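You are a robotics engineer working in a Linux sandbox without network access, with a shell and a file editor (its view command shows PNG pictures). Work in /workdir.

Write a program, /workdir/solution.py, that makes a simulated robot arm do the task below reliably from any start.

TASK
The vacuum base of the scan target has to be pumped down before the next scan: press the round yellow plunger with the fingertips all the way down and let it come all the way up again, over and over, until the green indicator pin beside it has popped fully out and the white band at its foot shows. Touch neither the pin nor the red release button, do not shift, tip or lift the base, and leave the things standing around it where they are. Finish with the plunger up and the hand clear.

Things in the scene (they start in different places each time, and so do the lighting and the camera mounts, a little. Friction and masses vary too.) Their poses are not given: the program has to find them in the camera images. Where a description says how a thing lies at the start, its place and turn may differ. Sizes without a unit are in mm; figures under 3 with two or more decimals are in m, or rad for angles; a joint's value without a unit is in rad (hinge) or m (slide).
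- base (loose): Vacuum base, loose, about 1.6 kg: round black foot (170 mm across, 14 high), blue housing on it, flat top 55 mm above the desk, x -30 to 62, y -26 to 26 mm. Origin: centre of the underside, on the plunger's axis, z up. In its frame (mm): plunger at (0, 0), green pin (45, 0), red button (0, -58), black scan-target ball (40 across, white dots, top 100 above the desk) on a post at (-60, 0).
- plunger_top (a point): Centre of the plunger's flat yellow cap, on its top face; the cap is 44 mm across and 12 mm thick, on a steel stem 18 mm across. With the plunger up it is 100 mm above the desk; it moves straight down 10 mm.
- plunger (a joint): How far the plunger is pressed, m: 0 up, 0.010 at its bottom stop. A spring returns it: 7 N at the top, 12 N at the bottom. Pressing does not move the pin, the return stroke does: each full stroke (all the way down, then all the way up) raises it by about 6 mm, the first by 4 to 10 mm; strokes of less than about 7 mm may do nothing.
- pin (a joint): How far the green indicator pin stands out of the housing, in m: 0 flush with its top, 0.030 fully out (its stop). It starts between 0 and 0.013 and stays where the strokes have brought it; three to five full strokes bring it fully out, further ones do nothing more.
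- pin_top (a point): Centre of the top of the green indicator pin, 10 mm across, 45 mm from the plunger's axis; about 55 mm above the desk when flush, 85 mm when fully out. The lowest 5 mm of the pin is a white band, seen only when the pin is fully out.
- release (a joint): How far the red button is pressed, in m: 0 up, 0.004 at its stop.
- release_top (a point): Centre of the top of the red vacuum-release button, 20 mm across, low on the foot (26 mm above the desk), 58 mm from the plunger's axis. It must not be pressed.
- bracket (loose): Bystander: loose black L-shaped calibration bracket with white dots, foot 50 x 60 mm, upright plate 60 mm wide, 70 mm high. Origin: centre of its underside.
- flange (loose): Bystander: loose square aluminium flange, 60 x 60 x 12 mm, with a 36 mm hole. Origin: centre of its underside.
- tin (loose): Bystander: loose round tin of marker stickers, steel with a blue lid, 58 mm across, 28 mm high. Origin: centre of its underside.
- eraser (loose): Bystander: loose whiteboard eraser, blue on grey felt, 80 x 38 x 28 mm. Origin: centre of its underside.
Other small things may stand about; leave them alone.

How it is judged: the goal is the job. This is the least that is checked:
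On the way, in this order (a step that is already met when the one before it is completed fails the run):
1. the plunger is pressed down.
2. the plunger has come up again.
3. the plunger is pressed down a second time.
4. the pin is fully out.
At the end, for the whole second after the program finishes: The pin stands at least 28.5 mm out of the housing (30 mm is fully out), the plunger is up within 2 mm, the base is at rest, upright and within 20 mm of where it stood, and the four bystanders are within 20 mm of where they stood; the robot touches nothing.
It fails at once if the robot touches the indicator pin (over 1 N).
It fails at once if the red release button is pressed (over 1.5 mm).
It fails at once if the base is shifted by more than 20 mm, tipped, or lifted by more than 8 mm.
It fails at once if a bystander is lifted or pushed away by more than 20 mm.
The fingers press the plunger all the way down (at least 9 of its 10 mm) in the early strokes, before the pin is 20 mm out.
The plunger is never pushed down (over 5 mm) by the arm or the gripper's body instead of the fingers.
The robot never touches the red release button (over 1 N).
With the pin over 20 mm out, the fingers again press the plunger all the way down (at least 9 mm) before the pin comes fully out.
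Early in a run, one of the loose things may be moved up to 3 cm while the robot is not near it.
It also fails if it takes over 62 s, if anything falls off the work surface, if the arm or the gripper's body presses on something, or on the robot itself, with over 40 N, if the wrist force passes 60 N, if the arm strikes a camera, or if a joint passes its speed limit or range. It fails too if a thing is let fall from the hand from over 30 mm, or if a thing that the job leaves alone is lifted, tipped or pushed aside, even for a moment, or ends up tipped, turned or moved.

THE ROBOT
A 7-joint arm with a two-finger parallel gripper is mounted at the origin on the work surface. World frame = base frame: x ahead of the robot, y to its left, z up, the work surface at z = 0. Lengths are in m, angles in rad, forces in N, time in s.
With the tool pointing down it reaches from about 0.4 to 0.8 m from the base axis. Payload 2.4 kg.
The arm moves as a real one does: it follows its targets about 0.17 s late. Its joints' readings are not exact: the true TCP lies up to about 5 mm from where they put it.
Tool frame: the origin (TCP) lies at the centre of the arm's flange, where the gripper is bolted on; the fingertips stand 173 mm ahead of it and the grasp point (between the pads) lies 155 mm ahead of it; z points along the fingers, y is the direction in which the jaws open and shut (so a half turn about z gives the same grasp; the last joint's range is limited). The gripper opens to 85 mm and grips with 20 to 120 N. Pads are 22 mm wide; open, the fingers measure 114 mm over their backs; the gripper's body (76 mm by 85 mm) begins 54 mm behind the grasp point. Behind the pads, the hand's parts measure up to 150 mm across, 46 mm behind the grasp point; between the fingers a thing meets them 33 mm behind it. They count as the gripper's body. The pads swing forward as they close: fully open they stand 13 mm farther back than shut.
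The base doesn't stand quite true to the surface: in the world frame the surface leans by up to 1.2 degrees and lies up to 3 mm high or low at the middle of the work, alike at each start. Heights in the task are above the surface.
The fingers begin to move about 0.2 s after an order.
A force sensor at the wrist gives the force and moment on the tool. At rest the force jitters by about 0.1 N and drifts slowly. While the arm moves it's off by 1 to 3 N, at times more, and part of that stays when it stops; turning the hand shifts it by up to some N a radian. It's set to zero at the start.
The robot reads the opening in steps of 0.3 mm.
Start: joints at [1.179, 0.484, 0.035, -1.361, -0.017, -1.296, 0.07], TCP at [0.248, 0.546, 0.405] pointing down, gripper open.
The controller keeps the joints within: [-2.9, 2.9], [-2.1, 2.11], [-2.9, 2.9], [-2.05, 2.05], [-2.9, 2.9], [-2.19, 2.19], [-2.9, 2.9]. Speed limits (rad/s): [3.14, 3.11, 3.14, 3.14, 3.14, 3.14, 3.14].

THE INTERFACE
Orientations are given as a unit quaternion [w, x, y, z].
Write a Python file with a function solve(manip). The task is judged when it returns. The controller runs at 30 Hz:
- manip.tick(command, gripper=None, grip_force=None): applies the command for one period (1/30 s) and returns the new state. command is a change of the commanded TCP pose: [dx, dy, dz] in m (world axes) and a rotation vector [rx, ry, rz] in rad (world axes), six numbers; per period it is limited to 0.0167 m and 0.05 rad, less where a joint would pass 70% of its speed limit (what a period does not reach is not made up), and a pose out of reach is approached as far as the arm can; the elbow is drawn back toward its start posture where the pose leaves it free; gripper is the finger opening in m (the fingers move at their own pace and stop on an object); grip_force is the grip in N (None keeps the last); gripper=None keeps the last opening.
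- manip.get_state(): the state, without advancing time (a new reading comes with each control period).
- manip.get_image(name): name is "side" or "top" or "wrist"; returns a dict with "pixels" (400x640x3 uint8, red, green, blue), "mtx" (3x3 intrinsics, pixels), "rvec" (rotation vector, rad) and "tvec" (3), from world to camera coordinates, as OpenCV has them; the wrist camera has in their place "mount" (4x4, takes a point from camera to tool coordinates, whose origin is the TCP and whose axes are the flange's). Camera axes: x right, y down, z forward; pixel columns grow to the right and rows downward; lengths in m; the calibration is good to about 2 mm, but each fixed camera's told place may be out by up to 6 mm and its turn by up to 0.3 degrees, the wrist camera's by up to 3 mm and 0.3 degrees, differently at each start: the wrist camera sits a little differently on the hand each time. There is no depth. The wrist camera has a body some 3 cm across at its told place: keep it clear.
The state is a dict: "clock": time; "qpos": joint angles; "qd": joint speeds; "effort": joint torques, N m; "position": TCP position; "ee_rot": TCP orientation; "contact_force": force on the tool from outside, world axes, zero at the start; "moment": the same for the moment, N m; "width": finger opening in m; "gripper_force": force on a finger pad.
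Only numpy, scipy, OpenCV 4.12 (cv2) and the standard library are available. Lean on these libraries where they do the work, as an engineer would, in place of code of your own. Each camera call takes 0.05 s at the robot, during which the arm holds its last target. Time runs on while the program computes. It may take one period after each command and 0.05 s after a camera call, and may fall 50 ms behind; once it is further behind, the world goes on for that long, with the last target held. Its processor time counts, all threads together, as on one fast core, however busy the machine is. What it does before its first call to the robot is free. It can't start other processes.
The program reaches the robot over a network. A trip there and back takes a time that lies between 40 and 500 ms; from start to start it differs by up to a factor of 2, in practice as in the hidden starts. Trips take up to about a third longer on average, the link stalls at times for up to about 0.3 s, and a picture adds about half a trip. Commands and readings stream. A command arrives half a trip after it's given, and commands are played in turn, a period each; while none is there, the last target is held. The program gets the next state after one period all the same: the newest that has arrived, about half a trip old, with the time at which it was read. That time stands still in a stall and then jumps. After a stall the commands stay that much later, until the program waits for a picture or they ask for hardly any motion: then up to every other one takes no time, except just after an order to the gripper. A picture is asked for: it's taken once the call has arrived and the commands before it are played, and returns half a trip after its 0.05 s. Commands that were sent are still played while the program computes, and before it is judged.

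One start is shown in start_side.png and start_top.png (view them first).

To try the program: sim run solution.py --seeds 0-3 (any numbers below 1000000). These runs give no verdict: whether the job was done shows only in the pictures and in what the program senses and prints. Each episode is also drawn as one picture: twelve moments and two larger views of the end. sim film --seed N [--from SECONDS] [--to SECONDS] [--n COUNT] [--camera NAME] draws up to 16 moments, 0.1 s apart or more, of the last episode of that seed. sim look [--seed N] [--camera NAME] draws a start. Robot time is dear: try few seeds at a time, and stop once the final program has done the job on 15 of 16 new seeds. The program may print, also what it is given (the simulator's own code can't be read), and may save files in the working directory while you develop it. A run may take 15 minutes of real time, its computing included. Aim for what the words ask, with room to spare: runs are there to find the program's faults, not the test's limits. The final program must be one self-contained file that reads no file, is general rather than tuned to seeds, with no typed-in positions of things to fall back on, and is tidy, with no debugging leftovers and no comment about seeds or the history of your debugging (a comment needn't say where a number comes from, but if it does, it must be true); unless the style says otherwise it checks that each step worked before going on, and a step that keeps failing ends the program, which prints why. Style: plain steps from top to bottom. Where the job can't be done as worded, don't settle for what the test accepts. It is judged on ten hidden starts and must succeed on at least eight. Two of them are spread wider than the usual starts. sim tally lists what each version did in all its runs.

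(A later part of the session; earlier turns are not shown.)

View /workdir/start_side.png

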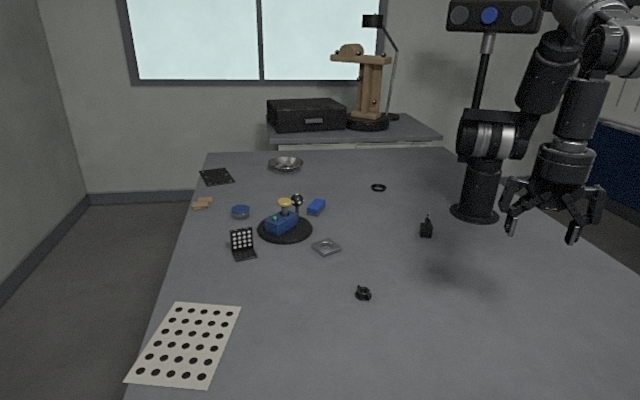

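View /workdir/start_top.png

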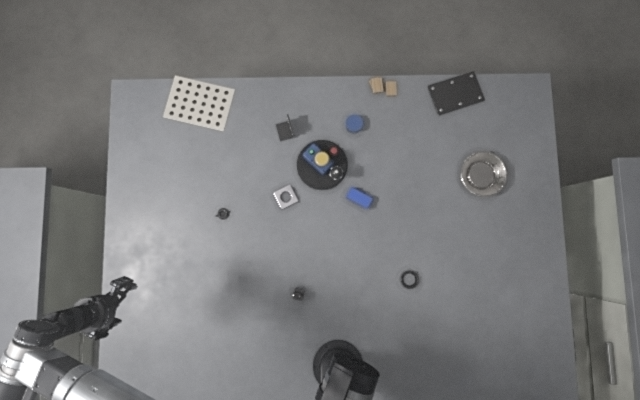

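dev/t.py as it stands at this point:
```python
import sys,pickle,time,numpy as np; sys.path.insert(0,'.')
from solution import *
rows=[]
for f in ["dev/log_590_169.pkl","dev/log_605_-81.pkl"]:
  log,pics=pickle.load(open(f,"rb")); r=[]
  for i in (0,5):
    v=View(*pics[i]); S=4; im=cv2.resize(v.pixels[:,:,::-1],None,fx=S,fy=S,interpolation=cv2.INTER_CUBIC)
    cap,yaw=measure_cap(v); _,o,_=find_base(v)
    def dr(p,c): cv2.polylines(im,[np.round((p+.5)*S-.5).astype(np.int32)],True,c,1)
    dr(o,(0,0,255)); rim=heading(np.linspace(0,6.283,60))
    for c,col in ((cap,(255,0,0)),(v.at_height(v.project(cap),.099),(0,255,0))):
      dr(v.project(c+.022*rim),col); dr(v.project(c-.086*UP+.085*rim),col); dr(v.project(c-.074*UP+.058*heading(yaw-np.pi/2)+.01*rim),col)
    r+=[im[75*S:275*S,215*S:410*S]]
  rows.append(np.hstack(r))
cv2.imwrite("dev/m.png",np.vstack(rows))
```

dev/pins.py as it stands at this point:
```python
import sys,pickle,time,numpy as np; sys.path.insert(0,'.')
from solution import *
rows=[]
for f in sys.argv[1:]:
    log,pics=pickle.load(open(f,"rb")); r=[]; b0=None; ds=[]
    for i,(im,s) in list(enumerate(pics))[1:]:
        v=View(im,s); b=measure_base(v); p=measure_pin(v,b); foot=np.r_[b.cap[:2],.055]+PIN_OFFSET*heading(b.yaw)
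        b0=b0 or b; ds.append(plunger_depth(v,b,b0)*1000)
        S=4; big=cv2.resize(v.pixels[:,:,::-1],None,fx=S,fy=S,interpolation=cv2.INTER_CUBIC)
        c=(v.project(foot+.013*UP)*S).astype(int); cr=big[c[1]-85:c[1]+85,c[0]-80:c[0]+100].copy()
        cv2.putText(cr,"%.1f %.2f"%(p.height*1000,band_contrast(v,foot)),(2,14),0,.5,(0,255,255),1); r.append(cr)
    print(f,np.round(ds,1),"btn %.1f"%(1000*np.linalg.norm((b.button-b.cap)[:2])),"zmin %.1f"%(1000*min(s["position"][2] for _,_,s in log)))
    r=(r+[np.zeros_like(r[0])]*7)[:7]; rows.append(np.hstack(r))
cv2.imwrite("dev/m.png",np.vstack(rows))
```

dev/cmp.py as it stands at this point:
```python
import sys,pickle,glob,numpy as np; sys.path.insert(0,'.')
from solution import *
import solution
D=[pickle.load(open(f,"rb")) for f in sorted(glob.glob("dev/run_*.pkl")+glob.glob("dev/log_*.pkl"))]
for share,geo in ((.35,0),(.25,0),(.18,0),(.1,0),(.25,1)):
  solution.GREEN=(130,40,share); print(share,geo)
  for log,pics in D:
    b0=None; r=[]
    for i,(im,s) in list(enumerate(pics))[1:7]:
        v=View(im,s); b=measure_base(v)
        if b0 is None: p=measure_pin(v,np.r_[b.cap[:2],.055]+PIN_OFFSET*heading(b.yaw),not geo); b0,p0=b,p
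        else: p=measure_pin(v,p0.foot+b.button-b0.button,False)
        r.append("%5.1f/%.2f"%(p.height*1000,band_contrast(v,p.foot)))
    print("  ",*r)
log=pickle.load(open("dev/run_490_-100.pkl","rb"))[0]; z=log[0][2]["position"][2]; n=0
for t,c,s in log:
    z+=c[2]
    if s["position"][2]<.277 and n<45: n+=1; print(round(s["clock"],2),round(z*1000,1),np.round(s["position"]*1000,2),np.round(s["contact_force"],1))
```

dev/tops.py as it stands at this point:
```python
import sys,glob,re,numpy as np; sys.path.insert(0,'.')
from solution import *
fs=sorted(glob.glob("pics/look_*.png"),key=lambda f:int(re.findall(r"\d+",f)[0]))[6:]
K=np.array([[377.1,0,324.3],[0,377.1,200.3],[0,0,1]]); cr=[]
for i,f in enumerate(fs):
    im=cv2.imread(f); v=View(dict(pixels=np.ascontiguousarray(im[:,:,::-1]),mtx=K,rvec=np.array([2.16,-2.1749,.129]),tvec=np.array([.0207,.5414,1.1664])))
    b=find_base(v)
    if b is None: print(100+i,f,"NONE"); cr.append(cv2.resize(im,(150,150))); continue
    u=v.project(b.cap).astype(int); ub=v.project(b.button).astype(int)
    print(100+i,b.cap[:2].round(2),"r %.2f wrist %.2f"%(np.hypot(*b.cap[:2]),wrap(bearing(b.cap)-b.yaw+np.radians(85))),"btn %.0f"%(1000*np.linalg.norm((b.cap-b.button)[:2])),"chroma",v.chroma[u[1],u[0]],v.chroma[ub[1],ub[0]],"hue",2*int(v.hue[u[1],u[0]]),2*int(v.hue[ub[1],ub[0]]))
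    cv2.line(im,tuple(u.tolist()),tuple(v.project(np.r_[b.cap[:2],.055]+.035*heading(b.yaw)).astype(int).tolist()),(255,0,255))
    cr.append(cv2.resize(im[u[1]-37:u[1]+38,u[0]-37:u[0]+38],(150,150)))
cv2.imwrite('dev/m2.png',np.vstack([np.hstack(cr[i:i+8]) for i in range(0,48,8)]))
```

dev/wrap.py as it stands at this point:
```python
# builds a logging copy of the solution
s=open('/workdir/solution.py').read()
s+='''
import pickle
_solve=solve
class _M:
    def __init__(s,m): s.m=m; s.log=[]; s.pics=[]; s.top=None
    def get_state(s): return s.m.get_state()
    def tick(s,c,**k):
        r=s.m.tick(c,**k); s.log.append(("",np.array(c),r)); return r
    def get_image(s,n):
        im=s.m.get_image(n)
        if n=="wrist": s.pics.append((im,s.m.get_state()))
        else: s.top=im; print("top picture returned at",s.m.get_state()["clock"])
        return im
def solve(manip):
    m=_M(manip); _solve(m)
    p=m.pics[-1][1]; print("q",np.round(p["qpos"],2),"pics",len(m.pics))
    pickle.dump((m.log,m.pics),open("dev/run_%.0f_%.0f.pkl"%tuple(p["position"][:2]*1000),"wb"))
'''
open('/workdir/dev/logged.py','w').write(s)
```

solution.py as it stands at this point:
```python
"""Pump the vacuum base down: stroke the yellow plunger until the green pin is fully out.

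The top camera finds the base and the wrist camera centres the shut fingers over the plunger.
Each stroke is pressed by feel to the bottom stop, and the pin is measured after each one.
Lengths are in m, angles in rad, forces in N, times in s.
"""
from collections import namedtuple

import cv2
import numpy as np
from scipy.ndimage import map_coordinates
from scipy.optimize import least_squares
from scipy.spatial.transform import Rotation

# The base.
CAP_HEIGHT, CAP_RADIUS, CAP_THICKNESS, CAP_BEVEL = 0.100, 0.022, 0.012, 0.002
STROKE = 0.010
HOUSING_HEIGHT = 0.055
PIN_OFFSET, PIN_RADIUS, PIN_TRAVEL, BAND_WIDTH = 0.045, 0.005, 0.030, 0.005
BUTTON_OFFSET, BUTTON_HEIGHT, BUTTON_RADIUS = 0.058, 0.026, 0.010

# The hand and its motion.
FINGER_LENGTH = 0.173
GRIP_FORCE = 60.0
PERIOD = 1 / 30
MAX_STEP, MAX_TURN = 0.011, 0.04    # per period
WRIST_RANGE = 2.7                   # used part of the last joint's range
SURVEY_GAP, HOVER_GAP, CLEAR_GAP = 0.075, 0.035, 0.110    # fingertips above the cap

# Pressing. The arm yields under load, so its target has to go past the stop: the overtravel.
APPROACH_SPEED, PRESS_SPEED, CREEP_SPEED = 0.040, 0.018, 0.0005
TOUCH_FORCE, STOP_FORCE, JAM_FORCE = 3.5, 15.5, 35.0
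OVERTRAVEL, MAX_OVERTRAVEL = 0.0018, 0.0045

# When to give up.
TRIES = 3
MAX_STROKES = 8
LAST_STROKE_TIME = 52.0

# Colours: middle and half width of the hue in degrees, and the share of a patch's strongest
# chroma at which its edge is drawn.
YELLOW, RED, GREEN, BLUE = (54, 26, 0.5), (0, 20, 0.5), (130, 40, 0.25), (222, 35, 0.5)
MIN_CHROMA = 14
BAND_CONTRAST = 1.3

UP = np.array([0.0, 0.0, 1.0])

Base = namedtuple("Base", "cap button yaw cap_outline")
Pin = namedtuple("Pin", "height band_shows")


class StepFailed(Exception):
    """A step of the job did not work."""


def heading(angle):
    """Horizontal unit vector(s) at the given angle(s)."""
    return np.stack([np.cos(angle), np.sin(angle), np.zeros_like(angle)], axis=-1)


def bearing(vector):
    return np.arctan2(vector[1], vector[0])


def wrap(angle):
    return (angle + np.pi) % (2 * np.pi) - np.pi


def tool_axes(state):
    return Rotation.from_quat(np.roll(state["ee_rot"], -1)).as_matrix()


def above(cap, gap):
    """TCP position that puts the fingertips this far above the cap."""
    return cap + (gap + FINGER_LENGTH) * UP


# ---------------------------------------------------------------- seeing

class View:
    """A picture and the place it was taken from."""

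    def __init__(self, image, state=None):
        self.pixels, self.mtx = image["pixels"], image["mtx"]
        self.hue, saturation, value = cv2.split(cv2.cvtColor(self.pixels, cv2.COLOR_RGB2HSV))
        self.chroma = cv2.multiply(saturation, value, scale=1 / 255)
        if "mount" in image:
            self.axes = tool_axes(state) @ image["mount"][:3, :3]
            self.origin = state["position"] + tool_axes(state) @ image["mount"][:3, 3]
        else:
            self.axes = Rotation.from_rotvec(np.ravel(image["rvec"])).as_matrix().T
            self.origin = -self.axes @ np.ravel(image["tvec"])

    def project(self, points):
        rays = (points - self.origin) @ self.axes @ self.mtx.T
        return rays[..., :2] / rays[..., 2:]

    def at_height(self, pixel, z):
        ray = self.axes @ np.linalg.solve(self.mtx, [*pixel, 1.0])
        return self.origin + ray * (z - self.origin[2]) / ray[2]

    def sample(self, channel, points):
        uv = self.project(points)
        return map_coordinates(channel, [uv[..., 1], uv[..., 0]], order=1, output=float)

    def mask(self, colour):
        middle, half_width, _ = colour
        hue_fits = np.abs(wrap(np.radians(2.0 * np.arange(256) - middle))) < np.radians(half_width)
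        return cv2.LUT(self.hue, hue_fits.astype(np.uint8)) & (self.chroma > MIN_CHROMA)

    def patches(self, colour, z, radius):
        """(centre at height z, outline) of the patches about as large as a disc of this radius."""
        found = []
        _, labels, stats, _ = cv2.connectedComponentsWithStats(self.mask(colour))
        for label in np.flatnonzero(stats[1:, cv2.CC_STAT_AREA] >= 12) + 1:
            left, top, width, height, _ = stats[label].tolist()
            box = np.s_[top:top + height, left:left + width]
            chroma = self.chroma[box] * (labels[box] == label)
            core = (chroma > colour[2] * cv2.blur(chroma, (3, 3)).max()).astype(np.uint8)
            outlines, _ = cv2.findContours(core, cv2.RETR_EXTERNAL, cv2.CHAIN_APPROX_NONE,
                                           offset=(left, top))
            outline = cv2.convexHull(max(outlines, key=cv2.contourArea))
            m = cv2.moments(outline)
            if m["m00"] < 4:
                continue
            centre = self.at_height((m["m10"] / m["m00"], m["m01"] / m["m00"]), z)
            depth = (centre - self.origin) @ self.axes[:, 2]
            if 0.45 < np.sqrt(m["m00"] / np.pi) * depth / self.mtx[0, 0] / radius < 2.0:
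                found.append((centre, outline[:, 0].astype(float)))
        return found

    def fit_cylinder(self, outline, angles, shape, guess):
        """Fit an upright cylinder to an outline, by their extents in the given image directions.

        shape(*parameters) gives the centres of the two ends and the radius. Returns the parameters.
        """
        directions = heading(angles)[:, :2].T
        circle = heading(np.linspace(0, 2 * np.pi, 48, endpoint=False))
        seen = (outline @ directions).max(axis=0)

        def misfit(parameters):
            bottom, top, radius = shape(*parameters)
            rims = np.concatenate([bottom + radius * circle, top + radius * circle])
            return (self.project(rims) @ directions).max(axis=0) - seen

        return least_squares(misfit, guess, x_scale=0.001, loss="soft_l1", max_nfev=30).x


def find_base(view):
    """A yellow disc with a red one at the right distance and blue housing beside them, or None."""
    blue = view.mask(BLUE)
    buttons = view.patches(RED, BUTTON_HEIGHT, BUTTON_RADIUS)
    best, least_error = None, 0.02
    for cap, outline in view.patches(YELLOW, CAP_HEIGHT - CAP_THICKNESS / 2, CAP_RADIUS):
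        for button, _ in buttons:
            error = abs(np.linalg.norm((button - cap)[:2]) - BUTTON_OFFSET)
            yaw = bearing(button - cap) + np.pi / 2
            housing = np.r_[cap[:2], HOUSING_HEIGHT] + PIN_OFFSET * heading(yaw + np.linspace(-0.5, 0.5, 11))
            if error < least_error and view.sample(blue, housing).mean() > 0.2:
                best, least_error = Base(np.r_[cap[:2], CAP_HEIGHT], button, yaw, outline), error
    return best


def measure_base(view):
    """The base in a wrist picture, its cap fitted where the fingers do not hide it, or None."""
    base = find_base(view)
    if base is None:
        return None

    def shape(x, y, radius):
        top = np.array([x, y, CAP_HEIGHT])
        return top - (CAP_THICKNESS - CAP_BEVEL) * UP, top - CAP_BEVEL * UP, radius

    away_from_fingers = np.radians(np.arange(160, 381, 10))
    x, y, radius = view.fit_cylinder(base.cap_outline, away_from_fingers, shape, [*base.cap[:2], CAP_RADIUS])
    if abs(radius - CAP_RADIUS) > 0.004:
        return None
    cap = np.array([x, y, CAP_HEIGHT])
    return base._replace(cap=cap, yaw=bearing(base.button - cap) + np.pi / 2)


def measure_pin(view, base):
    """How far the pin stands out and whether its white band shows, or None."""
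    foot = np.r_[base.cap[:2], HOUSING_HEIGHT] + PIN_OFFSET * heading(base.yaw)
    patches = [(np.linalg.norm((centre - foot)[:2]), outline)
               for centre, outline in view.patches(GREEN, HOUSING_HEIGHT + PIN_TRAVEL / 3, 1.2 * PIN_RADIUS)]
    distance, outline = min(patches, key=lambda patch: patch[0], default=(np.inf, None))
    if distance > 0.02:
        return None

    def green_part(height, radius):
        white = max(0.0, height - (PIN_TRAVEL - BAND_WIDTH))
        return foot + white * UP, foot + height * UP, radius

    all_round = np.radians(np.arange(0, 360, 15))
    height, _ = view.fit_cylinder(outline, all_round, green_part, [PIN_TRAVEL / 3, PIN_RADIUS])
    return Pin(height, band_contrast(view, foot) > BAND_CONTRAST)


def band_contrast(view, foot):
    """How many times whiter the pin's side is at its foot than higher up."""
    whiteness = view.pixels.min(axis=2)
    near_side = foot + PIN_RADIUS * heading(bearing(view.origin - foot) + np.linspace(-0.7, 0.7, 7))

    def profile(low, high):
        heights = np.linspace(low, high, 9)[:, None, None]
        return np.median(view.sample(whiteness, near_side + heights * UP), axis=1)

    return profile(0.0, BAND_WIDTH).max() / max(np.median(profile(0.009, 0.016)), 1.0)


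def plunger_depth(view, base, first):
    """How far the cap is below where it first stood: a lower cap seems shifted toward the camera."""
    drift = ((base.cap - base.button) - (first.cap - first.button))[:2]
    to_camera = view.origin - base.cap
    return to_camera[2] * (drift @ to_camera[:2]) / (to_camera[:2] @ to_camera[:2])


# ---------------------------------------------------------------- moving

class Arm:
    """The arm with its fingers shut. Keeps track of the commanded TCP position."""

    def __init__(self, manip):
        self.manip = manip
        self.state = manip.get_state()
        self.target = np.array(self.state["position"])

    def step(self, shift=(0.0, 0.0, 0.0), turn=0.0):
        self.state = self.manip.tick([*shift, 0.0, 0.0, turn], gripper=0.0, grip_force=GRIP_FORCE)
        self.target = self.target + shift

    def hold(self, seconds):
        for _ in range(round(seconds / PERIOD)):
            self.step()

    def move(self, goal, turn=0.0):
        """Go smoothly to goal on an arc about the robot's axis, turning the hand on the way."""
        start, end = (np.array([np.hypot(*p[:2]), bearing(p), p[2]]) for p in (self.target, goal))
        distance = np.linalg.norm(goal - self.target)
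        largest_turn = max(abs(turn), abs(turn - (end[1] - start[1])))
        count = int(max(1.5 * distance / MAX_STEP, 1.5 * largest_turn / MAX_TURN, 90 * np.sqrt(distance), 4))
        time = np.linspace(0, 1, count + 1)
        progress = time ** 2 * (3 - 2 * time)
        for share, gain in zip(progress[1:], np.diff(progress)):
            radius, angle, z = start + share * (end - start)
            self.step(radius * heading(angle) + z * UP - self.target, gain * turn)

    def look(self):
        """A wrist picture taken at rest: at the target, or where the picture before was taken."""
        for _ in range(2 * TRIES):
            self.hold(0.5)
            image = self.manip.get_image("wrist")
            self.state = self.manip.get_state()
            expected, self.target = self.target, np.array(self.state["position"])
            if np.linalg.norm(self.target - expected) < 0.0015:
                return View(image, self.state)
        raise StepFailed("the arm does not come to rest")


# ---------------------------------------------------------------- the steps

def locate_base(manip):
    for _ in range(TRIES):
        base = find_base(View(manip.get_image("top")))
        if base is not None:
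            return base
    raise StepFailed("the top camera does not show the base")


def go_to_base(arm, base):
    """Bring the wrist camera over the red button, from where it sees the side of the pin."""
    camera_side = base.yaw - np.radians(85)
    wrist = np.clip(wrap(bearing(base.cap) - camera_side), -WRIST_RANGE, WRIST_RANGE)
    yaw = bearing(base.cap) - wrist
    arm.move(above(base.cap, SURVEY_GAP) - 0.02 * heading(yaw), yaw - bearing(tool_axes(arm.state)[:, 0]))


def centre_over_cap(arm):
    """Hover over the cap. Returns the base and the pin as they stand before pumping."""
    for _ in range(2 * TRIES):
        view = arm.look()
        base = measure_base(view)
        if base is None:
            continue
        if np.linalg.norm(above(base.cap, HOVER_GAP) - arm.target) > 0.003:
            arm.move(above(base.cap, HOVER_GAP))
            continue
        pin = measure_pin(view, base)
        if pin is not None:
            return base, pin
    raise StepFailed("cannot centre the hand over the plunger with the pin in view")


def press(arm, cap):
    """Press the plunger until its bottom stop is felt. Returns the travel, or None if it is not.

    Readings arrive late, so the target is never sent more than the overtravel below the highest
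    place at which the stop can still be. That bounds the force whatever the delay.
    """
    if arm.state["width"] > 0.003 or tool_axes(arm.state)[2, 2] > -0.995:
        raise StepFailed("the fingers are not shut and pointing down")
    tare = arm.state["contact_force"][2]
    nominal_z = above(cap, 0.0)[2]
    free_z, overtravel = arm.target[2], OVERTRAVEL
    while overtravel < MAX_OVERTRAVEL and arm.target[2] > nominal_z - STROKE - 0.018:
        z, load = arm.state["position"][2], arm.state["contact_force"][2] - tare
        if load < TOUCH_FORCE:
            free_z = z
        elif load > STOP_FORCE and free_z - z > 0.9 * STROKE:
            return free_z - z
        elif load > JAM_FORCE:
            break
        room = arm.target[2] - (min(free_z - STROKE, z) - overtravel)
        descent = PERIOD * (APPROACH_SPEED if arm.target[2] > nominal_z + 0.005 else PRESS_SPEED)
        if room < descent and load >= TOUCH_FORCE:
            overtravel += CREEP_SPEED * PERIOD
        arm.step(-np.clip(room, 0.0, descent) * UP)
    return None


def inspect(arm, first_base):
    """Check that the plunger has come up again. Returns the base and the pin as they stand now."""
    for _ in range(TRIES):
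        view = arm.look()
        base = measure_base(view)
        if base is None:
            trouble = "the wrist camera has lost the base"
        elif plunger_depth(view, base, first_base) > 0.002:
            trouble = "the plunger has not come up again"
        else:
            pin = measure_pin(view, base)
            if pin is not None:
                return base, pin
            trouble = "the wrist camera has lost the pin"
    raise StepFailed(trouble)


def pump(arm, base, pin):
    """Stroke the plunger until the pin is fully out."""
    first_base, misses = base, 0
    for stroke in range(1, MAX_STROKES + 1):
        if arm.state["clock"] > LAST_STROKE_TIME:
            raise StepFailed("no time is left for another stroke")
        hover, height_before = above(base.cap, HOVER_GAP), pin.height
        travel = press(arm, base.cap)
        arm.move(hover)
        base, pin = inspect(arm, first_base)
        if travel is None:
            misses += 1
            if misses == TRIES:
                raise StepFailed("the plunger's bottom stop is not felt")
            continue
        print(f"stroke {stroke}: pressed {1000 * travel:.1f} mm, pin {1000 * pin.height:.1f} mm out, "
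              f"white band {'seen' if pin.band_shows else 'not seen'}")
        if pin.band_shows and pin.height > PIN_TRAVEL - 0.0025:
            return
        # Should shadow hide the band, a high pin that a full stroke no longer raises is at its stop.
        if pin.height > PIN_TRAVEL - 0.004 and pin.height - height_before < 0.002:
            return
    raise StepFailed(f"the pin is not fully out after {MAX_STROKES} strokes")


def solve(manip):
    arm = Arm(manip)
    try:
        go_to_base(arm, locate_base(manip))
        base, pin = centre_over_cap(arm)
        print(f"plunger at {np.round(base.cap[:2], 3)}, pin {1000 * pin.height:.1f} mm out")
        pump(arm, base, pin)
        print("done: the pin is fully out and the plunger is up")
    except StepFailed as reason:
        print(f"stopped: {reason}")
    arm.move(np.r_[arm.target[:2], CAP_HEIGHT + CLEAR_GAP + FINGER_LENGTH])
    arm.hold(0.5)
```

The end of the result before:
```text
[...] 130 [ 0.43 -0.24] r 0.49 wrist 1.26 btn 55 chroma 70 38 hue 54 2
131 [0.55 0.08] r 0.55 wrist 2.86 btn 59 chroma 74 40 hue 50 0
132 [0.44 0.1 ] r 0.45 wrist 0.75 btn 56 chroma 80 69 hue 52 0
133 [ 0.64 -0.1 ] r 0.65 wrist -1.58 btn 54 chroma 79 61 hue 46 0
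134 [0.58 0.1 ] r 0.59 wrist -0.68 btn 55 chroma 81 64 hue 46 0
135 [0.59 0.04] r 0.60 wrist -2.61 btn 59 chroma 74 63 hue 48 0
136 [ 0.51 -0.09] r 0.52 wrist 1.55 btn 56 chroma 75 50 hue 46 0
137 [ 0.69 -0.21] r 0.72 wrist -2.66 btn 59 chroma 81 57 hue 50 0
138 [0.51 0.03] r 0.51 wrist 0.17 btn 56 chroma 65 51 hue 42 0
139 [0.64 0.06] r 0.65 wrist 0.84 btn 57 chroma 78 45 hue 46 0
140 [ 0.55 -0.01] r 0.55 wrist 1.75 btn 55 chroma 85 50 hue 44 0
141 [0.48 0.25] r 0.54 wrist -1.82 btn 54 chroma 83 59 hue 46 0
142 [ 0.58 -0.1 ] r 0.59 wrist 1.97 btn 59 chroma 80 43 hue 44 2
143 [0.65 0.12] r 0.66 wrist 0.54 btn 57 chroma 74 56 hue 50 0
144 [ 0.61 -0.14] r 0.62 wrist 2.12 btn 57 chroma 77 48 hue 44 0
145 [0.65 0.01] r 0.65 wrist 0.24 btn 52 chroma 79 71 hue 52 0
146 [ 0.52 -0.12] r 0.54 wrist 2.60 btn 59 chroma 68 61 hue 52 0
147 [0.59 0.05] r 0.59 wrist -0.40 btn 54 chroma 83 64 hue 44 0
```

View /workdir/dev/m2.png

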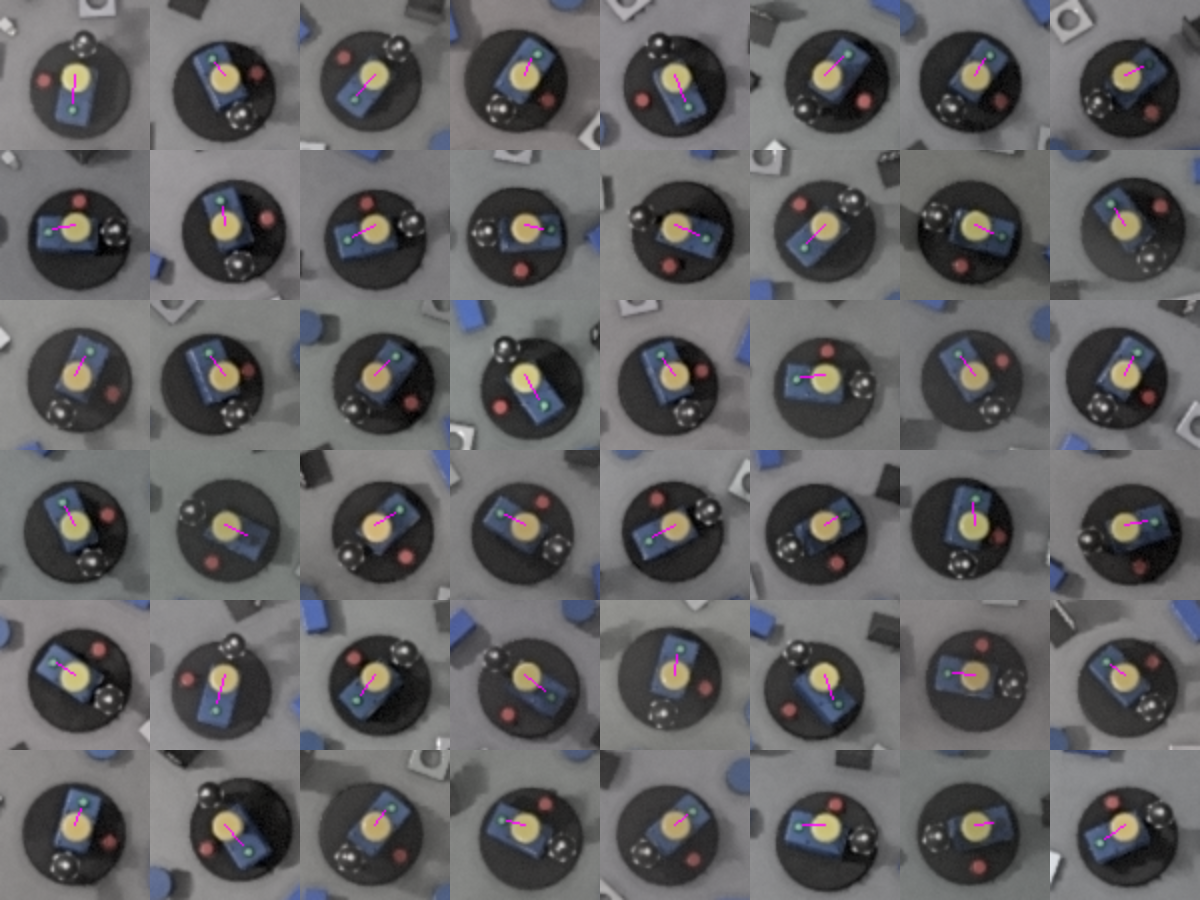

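```bash
cd /workdir; python3 - <<'E'
s=open('solution.py').read()
def rep(a,b):
    global s
    assert s.count(a)==1,a
    s=s.replace(a,b)
a=s.index("def find_base"); b=s.index("def measure_base")
s=s[:a]+'''def find_base(view):
    """A yellow disc with the blue housing sticking out on one side of it, or None.

    A disc that also has the red button in its place is preferred. The cap may hide the button,
    which is then None.
    """
    blue = view.mask(BLUE)
    ring = heading(np.linspace(0, 2 * np.pi, 72, endpoint=False))
    buttons = [centre for centre, _ in view.patches(RED, BUTTON_HEIGHT, BUTTON_RADIUS)]
    found = []
    for cap, outline in view.patches(YELLOW, CAP_HEIGHT - CAP_THICKNESS / 2, CAP_RADIUS):
        housing = view.sample(blue, np.r_[cap[:2], HOUSING_HEIGHT] + HOUSING_REACH * ring)
        if housing.mean() < 0.06:
            continue
        yaw = bearing(housing @ ring)
        place = np.r_[cap[:2], BUTTON_HEIGHT] + BUTTON_OFFSET * heading(yaw - np.pi / 2)
        button = next((centre for centre in buttons if np.linalg.norm(centre - place) < 0.03), None)
        if button is not None:
            yaw = bearing(button - cap) + np.pi / 2
        found.append(Base(np.r_[cap[:2], CAP_HEIGHT], button, yaw, outline))
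    return max(found, key=lambda base: base.button is not None, default=None)


'''+s[b:]
rep('''    if base is None:
        return None

    def shape''','''    if base is None or base.button is None:
        return None

    def shape''')
rep("HOUSING_HEIGHT = 0.055\n","HOUSING_HEIGHT = 0.055\nHOUSING_REACH = 0.055    # this far from the plunger there is housing only on the pin's side\n")
open('solution.py','w').write(s)
E
cat > dev/t.py <<'E'
import sys,glob,re,pickle,numpy as np; sys.path.insert(0,'.')
from solution import *
import solution
K=np.array([[377.1,0,324.3],[0,377.1,200.3],[0,0,1]])
V=[View(dict(pixels=np.ascontiguousarray(cv2.imread(f)[:,:,::-1]),mtx=K,rvec=np.array([2.16,-2.1749,.129]),tvec=np.array([.0207,.5414,1.1664]))) for f in glob.glob("pics/look_*.png")]
W=[View(*p) for f in glob.glob("dev/**/*.pkl",recursive=True) for p in pickle.load(open(f,"rb"))[1]]
for S in (V,W):
    solution.RED=RED; A=[find_base(v) for v in S]; solution.RED=(300,1,.5); B=[find_base(v) for v in S]
    print(len(S),sum(a is None or a.button is None for a in A),max(np.linalg.norm(a.cap-b.cap) for a,b in zip(A,B)),np.sort(np.degrees([abs(wrap(a.yaw-b.yaw)) for a,b in zip(A,B)]))[-5:].round(1))
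    print(min(v.sample(v.mask(BLUE),np.r_[a.cap[:2],.055]+.055*heading(np.linspace(0,6.28,72))).mean() for v,a in zip(S,A)))
E
python3 dev/t.py; mv dev/run_* dev/old; python3 dev/wrap.py; sim run dev/logged.py --seeds 114; sim run dev/logged.py --seeds 137; sim run dev/logged.py --seeds 132
python3 - <<'E'
s=open('/workdir/dev/logged.py').read()
s=s.replace("WRIST_RANGE = 2.7","WRIST_RANGE = 2.27").replace("    camera_side = base.yaw - np.radians(85)\n","    camera_side = base.yaw - np.radians(85)\n    base=base._replace(cap=base.cap+.035*heading(camera_side))\n")
open('/workdir/dev/stress.py','w').write(s)
E
sim run dev/stress.py --seeds 112; python3 dev/pins.py dev/run_*.pkl
```

View /workdir/dev/m.png

```text
54 0 0.0 [ 7.   8.3  9.7 10.1 10.5]
0.1502597306645217
73 0 0.0 [11.7 11.7 11.8 11.8 12.7]
0.125
seed 114: ran (24.58 s)
  peaks (forces smoothed over 0.04 s; joint_speed as a share of its limit): {'wrist_N': 25.21, 'joint_speed': 0.23}
  printed:
    top picture returned at 0.1667
    plunger at [ 0.527 -0.11 ], pin 2.0 mm out
    stroke 1: pressed 10.4 mm, pin 6.4 mm out, white band not seen
    stroke 2: pressed 10.6 mm, pin 12.5 mm out, white band not seen
    stroke 3: pressed 10.2 mm, pin 18.0 mm out, white band not seen
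    stroke 4: pressed 10.6 mm, pin 28.0 mm out, white band seen
    done: the pin is fully out and the plunger is up
    q [-0.07  0.47 -0.1  -1.65  0.05 -1.02  2.73] pics 6
seed 114 drawn, picture: /workdir/pics/film_14_114.png
1 run
seed 137: ran (33.14 s)
  peaks (forces smoothed over 0.04 s; joint_speed as a share of its limit): {'wrist_N': 17.68, 'joint_speed': 0.31}
  printed:
    top picture returned at 0.3167
    plunger at [ 0.668 -0.197], pin 6.4 mm out
    stroke 1: pressed 10.4 mm, pin 12.1 mm out, white band not seen
    stroke 2: pressed 10.6 mm, pin 18.8 mm out, white band not seen
    stroke 3: pressed 10.4 mm, pin 24.5 mm out, white band not seen
    stroke 4: pressed 10.7 mm, pin 30.3 mm out, white band seen
    done: the pin is fully out and the plunger is up
    q [-0.29  0.77  0.1  -1.14 -0.07 -1.24 -2.56] pics 6
seed 137 drawn, picture: /workdir/pics/film_15_137.png
1 run
seed 132: ran (20.89 s)
  peaks (forces smoothed over 0.04 s; joint_speed as a share of its limit): {'wrist_N': 27.78, 'joint_speed': 0.15}
  printed:
    top picture returned at 0.15
    plunger at [0.455 0.113], pin 5.0 mm out
    stroke 1: pressed 10.5 mm, pin 13.3 mm out, white band not seen
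    stroke 2: pressed 10.1 mm, pin 19.4 mm out, white band not seen
    stroke 3: pressed 10.1 mm, pin 25.4 mm out, white band not seen
    stroke 4: pressed 10.7 mm, pin 31.1 mm out, white band seen
    done: the pin is fully out and the plunger is up
    q [ 0.44  0.35 -0.15 -1.84  0.06 -0.95  0.8 ] pics 6
seed 132 drawn, picture: /workdir/pics/film_16_132.png
1 run
seed 112: ran (22.4 s)
  peaks (forces smoothed over 0.04 s; joint_speed as a share of its limit): {'wrist_N': 19.4, 'joint_speed': 0.37}
  printed:
    top picture returned at 0.1417
    plunger at [0.48  0.124], pin 6.3 mm out
    stroke 1: pressed 10.5 mm, pin 13.4 mm out, white band not seen
    stroke 2: pressed 10.3 mm, pin 19.7 mm out, white band not seen
    stroke 3: pressed 10.2 mm, pin 25.6 mm out, white band not seen
    stroke 4: pressed 10.4 mm, pin 31.7 mm out, white band seen
    done: the pin is fully out and the plunger is up
    q [ 0.38  0.38 -0.07 -1.78  0.03 -0.98 -2.28] pics 6
seed 112 drawn, picture: /workdir/pics/film_17_112.png
1 run
dev/run_455_114.pkl [ 0.  -0.1 -0.1  0.2  0.2] btn 59.2 zmin 263.6
dev/run_480_124.pkl [ 0.  -0.5 -0.2 -0.3 -0.3] btn 59.4 zmin 263.4
dev/run_528_-110.pkl [ 0.  -0.1  0.2 -0.4 -0.1] btn 59.1 zmin 264.0
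dev/run_668_-197.pkl [ 0.  -0.3  0.  -0.2 -0.1] btn 58.9 zmin 263.4
```

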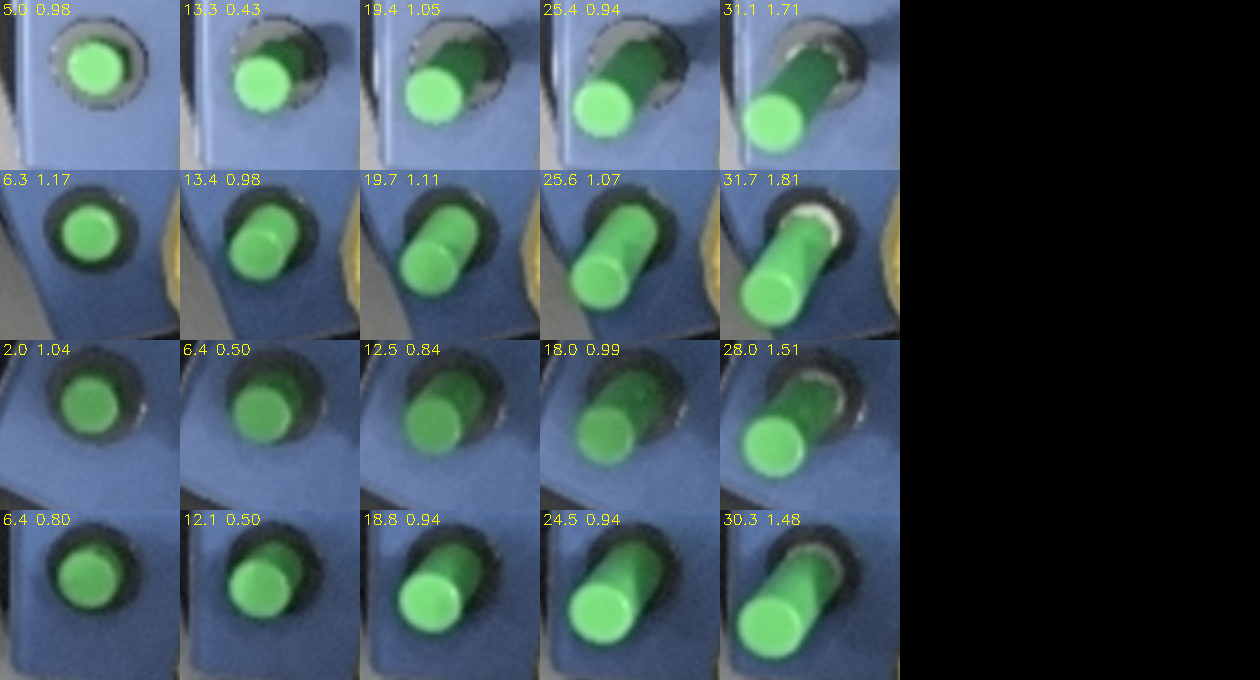

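```bash
cd /workdir; cat > dev/cmp.py <<'E'
import sys,pickle,glob,numpy as np; sys.path.insert(0,'.')
from solution import *
import solution
D=[]
for f in sorted(glob.glob("dev/**/*.pkl",recursive=True)):
    vs=[View(*p) for p in pickle.load(open(f,"rb"))[1][1:]]; bs=[measure_base(v) for v in vs]
    k=[measure_pin(v,b).band_shows for v,b in zip(vs,bs)].index(True); D.append(list(zip(vs,bs))[k-2:k+1])
def meas(v,b,share,half,rad):
    foot=np.r_[b.cap[:2],.055]+.045*heading(b.yaw)
    o=min(v.patches((130,40,share),.065,.006),key=lambda p:np.linalg.norm(p[0]-foot))[1]
    a=bearing(v.project(foot+.03*UP)-v.project(foot))+np.radians(np.linspace(-half,half,19))
    def g(h,r=rad): return foot+max(0,h-.025)*UP,foot+h*UP,r
    return v.fit_cylinder(o,a,g,[.01] if rad else [.01,.005])[0]*1000
for share in (.25,.4,.55):
  for half,rad in ((172,None),(90,None),(60,.0052)):
    H=np.array([[meas(v,b,share,half,rad) for v,b in d] for d in D]); print(share,half,rad,"mean",H.mean(0).round(1),"min",H.min(0).round(1),"max",H.max(0).round(1))
E
python3 dev/cmp.py
```

```text
0.25 172 None mean [17.9 24.2 30.4] min [12.5 18.  27.9] max [20.  26.  31.7]
0.25 90 None mean [17.  23.5 29.4] min [12.7 19.2 27. ] max [19.  25.  31.4]
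0.25 60 0.0052 mean [17.8 23.9 30.3] min [14.3 19.9 27.5] max [19.9 26.4 32.3]
0.4 172 None mean [20.2 26.1 31.4] min [15.2 20.3 29.5] max [22.3 27.8 32.4]
0.4 90 None mean [17.1 23.5 29.5] min [13.  19.3 27. ] max [19.2 25.1 31. ]
0.4 60 0.0052 mean [17.7 23.9 30. ] min [14.3 19.9 27.5] max [19.9 25.4 31.6]
0.55 172 None mean [22.9 28.3 32.9] min [18.1 23.6 31.2] max [27.5 32.4 34.6]
0.55 90 None mean [17.5 23.5 29.6] min [14.3 19.9 27.5] max [19.7 25.4 31.4]
0.55 60 0.0052 mean [17.2 23.3 29.2] min [14.3 19.9 27.5] max [19.6 25.1 31.4]
```

```bash
cd /workdir; python3 - <<'E'
s=open('solution.py').read()
def rep(a,b):
    global s
    assert s.count(a)==1,a
    s=s.replace(a,b)
a=s.index("# Colours:"); b=s.index("MIN_CHROMA = ")
s=s[:a]+'''# Colours: middle and half width of the hue, in degrees.
YELLOW, RED, GREEN, BLUE = (54, 26), (0, 20), (130, 40), (222, 35)
'''+s[b:]
rep("middle, half_width, _ = colour","middle, half_width = colour")
rep("core = (chroma > colour[2] * cv2.blur(chroma, (3, 3)).max()).astype(np.uint8)","core = (chroma > cv2.blur(chroma, (3, 3)).max() / 2).astype(np.uint8)    # without reflections")
a=s.index("    def green_part"); b=s.index("    return Pin(height")
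s=s[:a]+'''    # Only the tip is fitted: the pin's side is often in shadow.
    toward_tip = bearing(view.project(foot + PIN_TRAVEL * UP) - view.project(foot))
    height, _ = view.fit_cylinder(outline, toward_tip + np.radians(np.arange(-90, 91, 10)),
                                  lambda out, radius: (foot - PIN_TRAVEL * UP, foot + out * UP, radius),
                                  [PIN_TRAVEL / 3, PIN_RADIUS])
'''+s[b:]
a=s.index("        if pin.band_shows and"); b=s.index('    raise StepFailed(f"the pin is not fully')
s=s[:a]+'''        # Should shadow hide the band, a pin that a full stroke no longer raises is at its stop.
        at_stop = pin.band_shows or pin.height - height_before < 0.002
        if at_stop and pin.height > PIN_TRAVEL - PIN_TOLERANCE:
            return
'''+s[b:]
rep("BAND_CONTRAST = 1.3\n","\n# Reading the pin.\nBAND_CONTRAST = 1.3\nPIN_TOLERANCE = 0.0035    # of its height as measured in a picture\n")
rep("base.yaw - np.radians(85)","base.yaw - np.pi / 2")
rep("view.patches(GREEN, HOUSING_HEIGHT + PIN_TRAVEL / 3, 1.2 * PIN_RADIUS)","view.patches(GREEN, HOUSING_HEIGHT + PIN_TRAVEL / 2, 1.2 * PIN_RADIUS)")
rep("    if distance > 0.02:","    if distance > 0.025:")
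open('solution.py','w').write(s)
E
cat > dev/t.py <<'E'
import sys,glob,pickle,numpy as np; sys.path.insert(0,'.')
from solution import *
for f in sorted(glob.glob("dev/**/*.pkl",recursive=True)):
    vs=[View(*p) for p in pickle.load(open(f,"rb"))[1][1:]]
    print(*["%5.1f%s"%(p.height*1000,"*" if p.band_shows else " ") for p in (measure_pin(v,measure_base(v)) for v in vs)])
E
python3 dev/t.py; cat solution.py
```

```text
  8.1   12.1   18.5   24.6   30.3*  30.8*  30.5*
 10.9   17.5   23.8   29.6*  29.7*  29.7*  29.5*
  4.4   11.7   17.4   23.9   29.4*
  5.7   13.2   19.4   25.2   31.0*
  7.0   10.0   16.3   23.0   29.4*
  2.1   12.1   17.7   24.0   29.8*
  2.8   11.1   16.4   22.8   28.2*
  8.8   17.4   23.7   29.6*
  8.3   16.8   22.5   28.5*  28.6*  28.9*
 12.8   17.4   23.6   29.9*
 12.6   17.7   24.4   30.1*
 12.0   17.5   24.0   30.1*
  3.8   12.2   17.9   24.1   30.3*
  4.1   12.9   19.3   25.0   30.6*
  2.5    7.5   13.6   19.6   27.2*
  5.6   10.6   17.5   22.5   29.2*
"""Pump the vacuum base down: stroke the yellow plunger until the green pin is fully out.

The top camera finds the base and the wrist camera centres the shut fingers over the plunger.
Each stroke is pressed by feel to the bottom stop, and the pin is measured after each one.
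Lengths are in m, angles in rad, forces in N, times in s.
"""
from collections import namedtuple

import cv2
import numpy as np
from scipy.ndimage import map_coordinates
from scipy.optimize import least_squares
from scipy.spatial.transform import Rotation

# The base.
CAP_HEIGHT, CAP_RADIUS, CAP_THICKNESS, CAP_BEVEL = 0.100, 0.022, 0.012, 0.002
STROKE = 0.010
HOUSING_HEIGHT = 0.055
HOUSING_REACH = 0.055    # this far from the plunger there is housing only on the pin's side
PIN_OFFSET, PIN_RADIUS, PIN_TRAVEL, BAND_WIDTH = 0.045, 0.005, 0.030, 0.005
BUTTON_OFFSET, BUTTON_HEIGHT, BUTTON_RADIUS = 0.058, 0.026, 0.010

# The hand and its motion.
FINGER_LENGTH = 0.173
GRIP_FORCE = 60.0
PERIOD = 1 / 30
MAX_STEP, MAX_TURN = 0.011, 0.04    # per period
WRIST_RANGE = 2.7                   # used part of the last joint's range
SURVEY_GAP, HOVER_GAP, CLEAR_GAP = 0.075, 0.035, 0.110    # fingertips above the cap

# Pressing. The arm yields under load, so its target has to go past the stop: the overtravel.
APPROACH_SPEED, PRESS_SPEED, CREEP_SPEED = 0.040, 0.018, 0.0005
TOUCH_FORCE, STOP_FORCE, JAM_FORCE = 3.5, 15.5, 35.0
OVERTRAVEL, MAX_OVERTRAVEL = 0.0018, 0.0045

# When to give up.
TRIES = 3
MAX_STROKES = 8
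LAST_STROKE_TIME = 52.0

# Colours: middle and half width of the hue, in degrees.
YELLOW, RED, GREEN, BLUE = (54, 26), (0, 20), (130, 40), (222, 35)
MIN_CHROMA = 14

# Reading the pin.
BAND_CONTRAST = 1.3
PIN_TOLERANCE = 0.0035    # of its height as measured in a picture

UP = np.array([0.0, 0.0, 1.0])

Base = namedtuple("Base", "cap button yaw cap_outline")
Pin = namedtuple("Pin", "height band_shows")


class StepFailed(Exception):
    """A step of the job did not work."""


def heading(angle):
    """Horizontal unit vector(s) at the given angle(s)."""
    return np.stack([np.cos(angle), np.sin(angle), np.zeros_like(angle)], axis=-1)


def bearing(vector):
    return np.arctan2(vector[1], vector[0])


def wrap(angle):
    return (angle + np.pi) % (2 * np.pi) - np.pi


def tool_axes(state):
    return Rotation.from_quat(np.roll(state["ee_rot"], -1)).as_matrix()


def above(cap, gap):
    """TCP position that puts the fingertips this far above the cap."""
    return cap + (gap + FINGER_LENGTH) * UP


# ---------------------------------------------------------------- seeing

class View:
    """A picture and the place it was taken from."""

    def __init__(self, image, state=None):
        self.pixels, self.mtx = image["pixels"], image["mtx"]
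        self.hue, saturation, value = cv2.split(cv2.cvtColor(self.pixels, cv2.COLOR_RGB2HSV))
        self.chroma = cv2.multiply(saturation, value, scale=1 / 255)
        if "mount" in image:
            self.axes = tool_axes(state) @ image["mount"][:3, :3]
            self.origin = state["position"] + tool_axes(state) @ image["mount"][:3, 3]
        else:
            self.axes = Rotation.from_rotvec(np.ravel(image["rvec"])).as_matrix().T
            self.origin = -self.axes @ np.ravel(image["tvec"])

    def project(self, points):
        rays = (points - self.origin) @ self.axes @ self.mtx.T
        return rays[..., :2] / rays[..., 2:]

    def at_height(self, pixel, z):
        ray = self.axes @ np.linalg.solve(self.mtx, [*pixel, 1.0])
        return self.origin + ray * (z - self.origin[2]) / ray[2]

    def sample(self, channel, points):
        uv = self.project(points)
        return map_coordinates(channel, [uv[..., 1], uv[..., 0]], order=1, output=float)

    def mask(self, colour):
        middle, half_width = colour
        hue_fits = np.abs(wrap(np.radians(2.0 * np.arange(256) - middle))) < np.radians(half_width)
        return cv2.LUT(self.hue, hue_fits.astype(np.uint8)) & (self.chroma > MIN_CHROMA)

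    def patches(self, colour, z, radius):
        """(centre at height z, outline) of the patches about as large as a disc of this radius."""
        found = []
        _, labels, stats, _ = cv2.connectedComponentsWithStats(self.mask(colour))
        for label in np.flatnonzero(stats[1:, cv2.CC_STAT_AREA] >= 12) + 1:
            left, top, width, height, _ = stats[label].tolist()
            box = np.s_[top:top + height, left:left + width]
            chroma = self.chroma[box] * (labels[box] == label)
            core = (chroma > cv2.blur(chroma, (3, 3)).max() / 2).astype(np.uint8)    # without reflections
            outlines, _ = cv2.findContours(core, cv2.RETR_EXTERNAL, cv2.CHAIN_APPROX_NONE,
                                           offset=(left, top))
            outline = cv2.convexHull(max(outlines, key=cv2.contourArea))
            m = cv2.moments(outline)
            if m["m00"] < 4:
                continue
            centre = self.at_height((m["m10"] / m["m00"], m["m01"] / m["m00"]), z)
            depth = (centre - self.origin) @ self.axes[:, 2]
            if 0.45 < np.sqrt(m["m00"] / np.pi) * depth / self.mtx[0, 0] / radius < 2.0:
                found.append((centre, outline[:, 0].astype(float)))
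        return found

    def fit_cylinder(self, outline, angles, shape, guess):
        """Fit an upright cylinder to an outline, by their extents in the given image directions.

        shape(*parameters) gives the centres of the two ends and the radius. Returns the parameters.
        """
        directions = heading(angles)[:, :2].T
        circle = heading(np.linspace(0, 2 * np.pi, 48, endpoint=False))
        seen = (outline @ directions).max(axis=0)

        def misfit(parameters):
            bottom, top, radius = shape(*parameters)
            rims = np.concatenate([bottom + radius * circle, top + radius * circle])
            return (self.project(rims) @ directions).max(axis=0) - seen

        return least_squares(misfit, guess, x_scale=0.001, loss="soft_l1", max_nfev=30).x


def find_base(view):
    """A yellow disc with the blue housing sticking out on one side of it, or None.

    A disc that also has the red button in its place is preferred. The cap may hide the button,
    which is then None.
    """
    blue = view.mask(BLUE)
    ring = heading(np.linspace(0, 2 * np.pi, 72, endpoint=False))
    buttons = [centre for centre, _ in view.patches(RED, BUTTON_HEIGHT, BUTTON_RADIUS)]
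    found = []
    for cap, outline in view.patches(YELLOW, CAP_HEIGHT - CAP_THICKNESS / 2, CAP_RADIUS):
        housing = view.sample(blue, np.r_[cap[:2], HOUSING_HEIGHT] + HOUSING_REACH * ring)
        if housing.mean() < 0.06:
            continue
        yaw = bearing(housing @ ring)
        place = np.r_[cap[:2], BUTTON_HEIGHT] + BUTTON_OFFSET * heading(yaw - np.pi / 2)
        button = next((centre for centre in buttons if np.linalg.norm(centre - place) < 0.03), None)
        if button is not None:
            yaw = bearing(button - cap) + np.pi / 2
        found.append(Base(np.r_[cap[:2], CAP_HEIGHT], button, yaw, outline))
    return max(found, key=lambda base: base.button is not None, default=None)


def measure_base(view):
    """The base in a wrist picture, its cap fitted where the fingers do not hide it, or None."""
    base = find_base(view)
    if base is None or base.button is None:
        return None

    def shape(x, y, radius):
        top = np.array([x, y, CAP_HEIGHT])
        return top - (CAP_THICKNESS - CAP_BEVEL) * UP, top - CAP_BEVEL * UP, radius

    away_from_fingers = np.radians(np.arange(160, 381, 10))
    x, y, radius = view.fit_cylinder(base.cap_outline, away_from_fingers, shape, [*base.cap[:2], CAP_RADIUS])
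    if abs(radius - CAP_RADIUS) > 0.004:
        return None
    cap = np.array([x, y, CAP_HEIGHT])
    return base._replace(cap=cap, yaw=bearing(base.button - cap) + np.pi / 2)


def measure_pin(view, base):
    """How far the pin stands out and whether its white band shows, or None."""
    foot = np.r_[base.cap[:2], HOUSING_HEIGHT] + PIN_OFFSET * heading(base.yaw)
    patches = [(np.linalg.norm((centre - foot)[:2]), outline)
               for centre, outline in view.patches(GREEN, HOUSING_HEIGHT + PIN_TRAVEL / 2, 1.2 * PIN_RADIUS)]
    distance, outline = min(patches, key=lambda patch: patch[0], default=(np.inf, None))
    if distance > 0.025:
        return None

    # Only the tip is fitted: the pin's side is often in shadow.
    toward_tip = bearing(view.project(foot + PIN_TRAVEL * UP) - view.project(foot))
    height, _ = view.fit_cylinder(outline, toward_tip + np.radians(np.arange(-90, 91, 10)),
                                  lambda out, radius: (foot - PIN_TRAVEL * UP, foot + out * UP, radius),
                                  [PIN_TRAVEL / 3, PIN_RADIUS])
    return Pin(height, band_contrast(view, foot) > BAND_CONTRAST)


def band_contrast(view, foot):
    """How many times whiter the pin's side is at its foot than higher up."""
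    whiteness = view.pixels.min(axis=2)
    near_side = foot + PIN_RADIUS * heading(bearing(view.origin - foot) + np.linspace(-0.7, 0.7, 7))

    def profile(low, high):
        heights = np.linspace(low, high, 9)[:, None, None]
        return np.median(view.sample(whiteness, near_side + heights * UP), axis=1)

    return profile(0.0, BAND_WIDTH).max() / max(np.median(profile(0.009, 0.016)), 1.0)


def plunger_depth(view, base, first):
    """How far the cap is below where it first stood: a lower cap seems shifted toward the camera."""
    drift = ((base.cap - base.button) - (first.cap - first.button))[:2]
    to_camera = view.origin - base.cap
    return to_camera[2] * (drift @ to_camera[:2]) / (to_camera[:2] @ to_camera[:2])


# ---------------------------------------------------------------- moving

class Arm:
    """The arm with its fingers shut. Keeps track of the commanded TCP position."""

    def __init__(self, manip):
        self.manip = manip
        self.state = manip.get_state()
        self.target = np.array(self.state["position"])

    def step(self, shift=(0.0, 0.0, 0.0), turn=0.0):
        self.state = self.manip.tick([*shift, 0.0, 0.0, turn], gripper=0.0, grip_force=GRIP_FORCE)
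        self.target = self.target + shift

    def hold(self, seconds):
        for _ in range(round(seconds / PERIOD)):
            self.step()

    def move(self, goal, turn=0.0):
        """Go smoothly to goal on an arc about the robot's axis, turning the hand on the way."""
        start, end = (np.array([np.hypot(*p[:2]), bearing(p), p[2]]) for p in (self.target, goal))
        distance = np.linalg.norm(goal - self.target)
        largest_turn = max(abs(turn), abs(turn - (end[1] - start[1])))
        count = int(max(1.5 * distance / MAX_STEP, 1.5 * largest_turn / MAX_TURN, 90 * np.sqrt(distance), 4))
        time = np.linspace(0, 1, count + 1)
        progress = time ** 2 * (3 - 2 * time)
        for share, gain in zip(progress[1:], np.diff(progress)):
            radius, angle, z = start + share * (end - start)
            self.step(radius * heading(angle) + z * UP - self.target, gain * turn)

    def look(self):
        """A wrist picture taken at rest: at the target, or where the picture before was taken."""
        for _ in range(2 * TRIES):
            self.hold(0.5)
            image = self.manip.get_image("wrist")
            self.state = self.manip.get_state()
            expected, self.target = self.target, np.array(self.state["position"])
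            if np.linalg.norm(self.target - expected) < 0.0015:
                return View(image, self.state)
        raise StepFailed("the arm does not come to rest")


# ---------------------------------------------------------------- the steps

def locate_base(manip):
    for _ in range(TRIES):
        base = find_base(View(manip.get_image("top")))
        if base is not None:
            return base
    raise StepFailed("the top camera does not show the base")


def go_to_base(arm, base):
    """Bring the wrist camera over the red button, from where it sees the side of the pin."""
    camera_side = base.yaw - np.pi / 2
    wrist = np.clip(wrap(bearing(base.cap) - camera_side), -WRIST_RANGE, WRIST_RANGE)
    yaw = bearing(base.cap) - wrist
    arm.move(above(base.cap, SURVEY_GAP) - 0.02 * heading(yaw), yaw - bearing(tool_axes(arm.state)[:, 0]))


def centre_over_cap(arm):
    """Hover over the cap. Returns the base and the pin as they stand before pumping."""
    for _ in range(2 * TRIES):
        view = arm.look()
        base = measure_base(view)
        if base is None:
            continue
        if np.linalg.norm(above(base.cap, HOVER_GAP) - arm.target) > 0.003:
            arm.move(above(base.cap, HOVER_GAP))
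            continue
        pin = measure_pin(view, base)
        if pin is not None:
            return base, pin
    raise StepFailed("cannot centre the hand over the plunger with the pin in view")


def press(arm, cap):
    """Press the plunger until its bottom stop is felt. Returns the travel, or None if it is not.

    Readings arrive late, so the target is never sent more than the overtravel below the highest
    place at which the stop can still be. That bounds the force whatever the delay.
    """
    if arm.state["width"] > 0.003 or tool_axes(arm.state)[2, 2] > -0.995:
        raise StepFailed("the fingers are not shut and pointing down")
    tare = arm.state["contact_force"][2]
    nominal_z = above(cap, 0.0)[2]
    free_z, overtravel = arm.target[2], OVERTRAVEL
    while overtravel < MAX_OVERTRAVEL and arm.target[2] > nominal_z - STROKE - 0.018:
        z, load = arm.state["position"][2], arm.state["contact_force"][2] - tare
        if load < TOUCH_FORCE:
            free_z = z
        elif load > STOP_FORCE and free_z - z > 0.9 * STROKE:
            return free_z - z
        elif load > JAM_FORCE:
            break
        room = arm.target[2] - (min(free_z - STROKE, z) - overtravel)
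        descent = PERIOD * (APPROACH_SPEED if arm.target[2] > nominal_z + 0.005 else PRESS_SPEED)
        if room < descent and load >= TOUCH_FORCE:
            overtravel += CREEP_SPEED * PERIOD
        arm.step(-np.clip(room, 0.0, descent) * UP)
    return None


def inspect(arm, first_base):
    """Check that the plunger has come up again. Returns the base and the pin as they stand now."""
    for _ in range(TRIES):
        view = arm.look()
        base = measure_base(view)
        if base is None:
            trouble = "the wrist camera has lost the base"
        elif plunger_depth(view, base, first_base) > 0.002:
            trouble = "the plunger has not come up again"
        else:
            pin = measure_pin(view, base)
            if pin is not None:
                return base, pin
            trouble = "the wrist camera has lost the pin"
    raise StepFailed(trouble)


def pump(arm, base, pin):
    """Stroke the plunger until the pin is fully out."""
    first_base, misses = base, 0
    for stroke in range(1, MAX_STROKES + 1):
        if arm.state["clock"] > LAST_STROKE_TIME:
            raise StepFailed("no time is left for another stroke")
        hover, height_before = above(base.cap, HOVER_GAP), pin.height
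        travel = press(arm, base.cap)
        arm.move(hover)
        base, pin = inspect(arm, first_base)
        if travel is None:
            misses += 1
            if misses == TRIES:
                raise StepFailed("the plunger's bottom stop is not felt")
            continue
        print(f"stroke {stroke}: pressed {1000 * travel:.1f} mm, pin {1000 * pin.height:.1f} mm out, "
              f"white band {'seen' if pin.band_shows else 'not seen'}")
        # Should shadow hide the band, a pin that a full stroke no longer raises is at its stop.
        at_stop = pin.band_shows or pin.height - height_before < 0.002
        if at_stop and pin.height > PIN_TRAVEL - PIN_TOLERANCE:
            return
    raise StepFailed(f"the pin is not fully out after {MAX_STROKES} strokes")


def solve(manip):
    arm = Arm(manip)
    try:
        go_to_base(arm, locate_base(manip))
        base, pin = centre_over_cap(arm)
        print(f"plunger at {np.round(base.cap[:2], 3)}, pin {1000 * pin.height:.1f} mm out")
        pump(arm, base, pin)
        print("done: the pin is fully out and the plunger is up")
    except StepFailed as reason:
        print(f"stopped: {reason}")
    arm.move(np.r_[arm.target[:2], CAP_HEIGHT + CLEAR_GAP + FINGER_LENGTH])
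    arm.hold(0.5)
```

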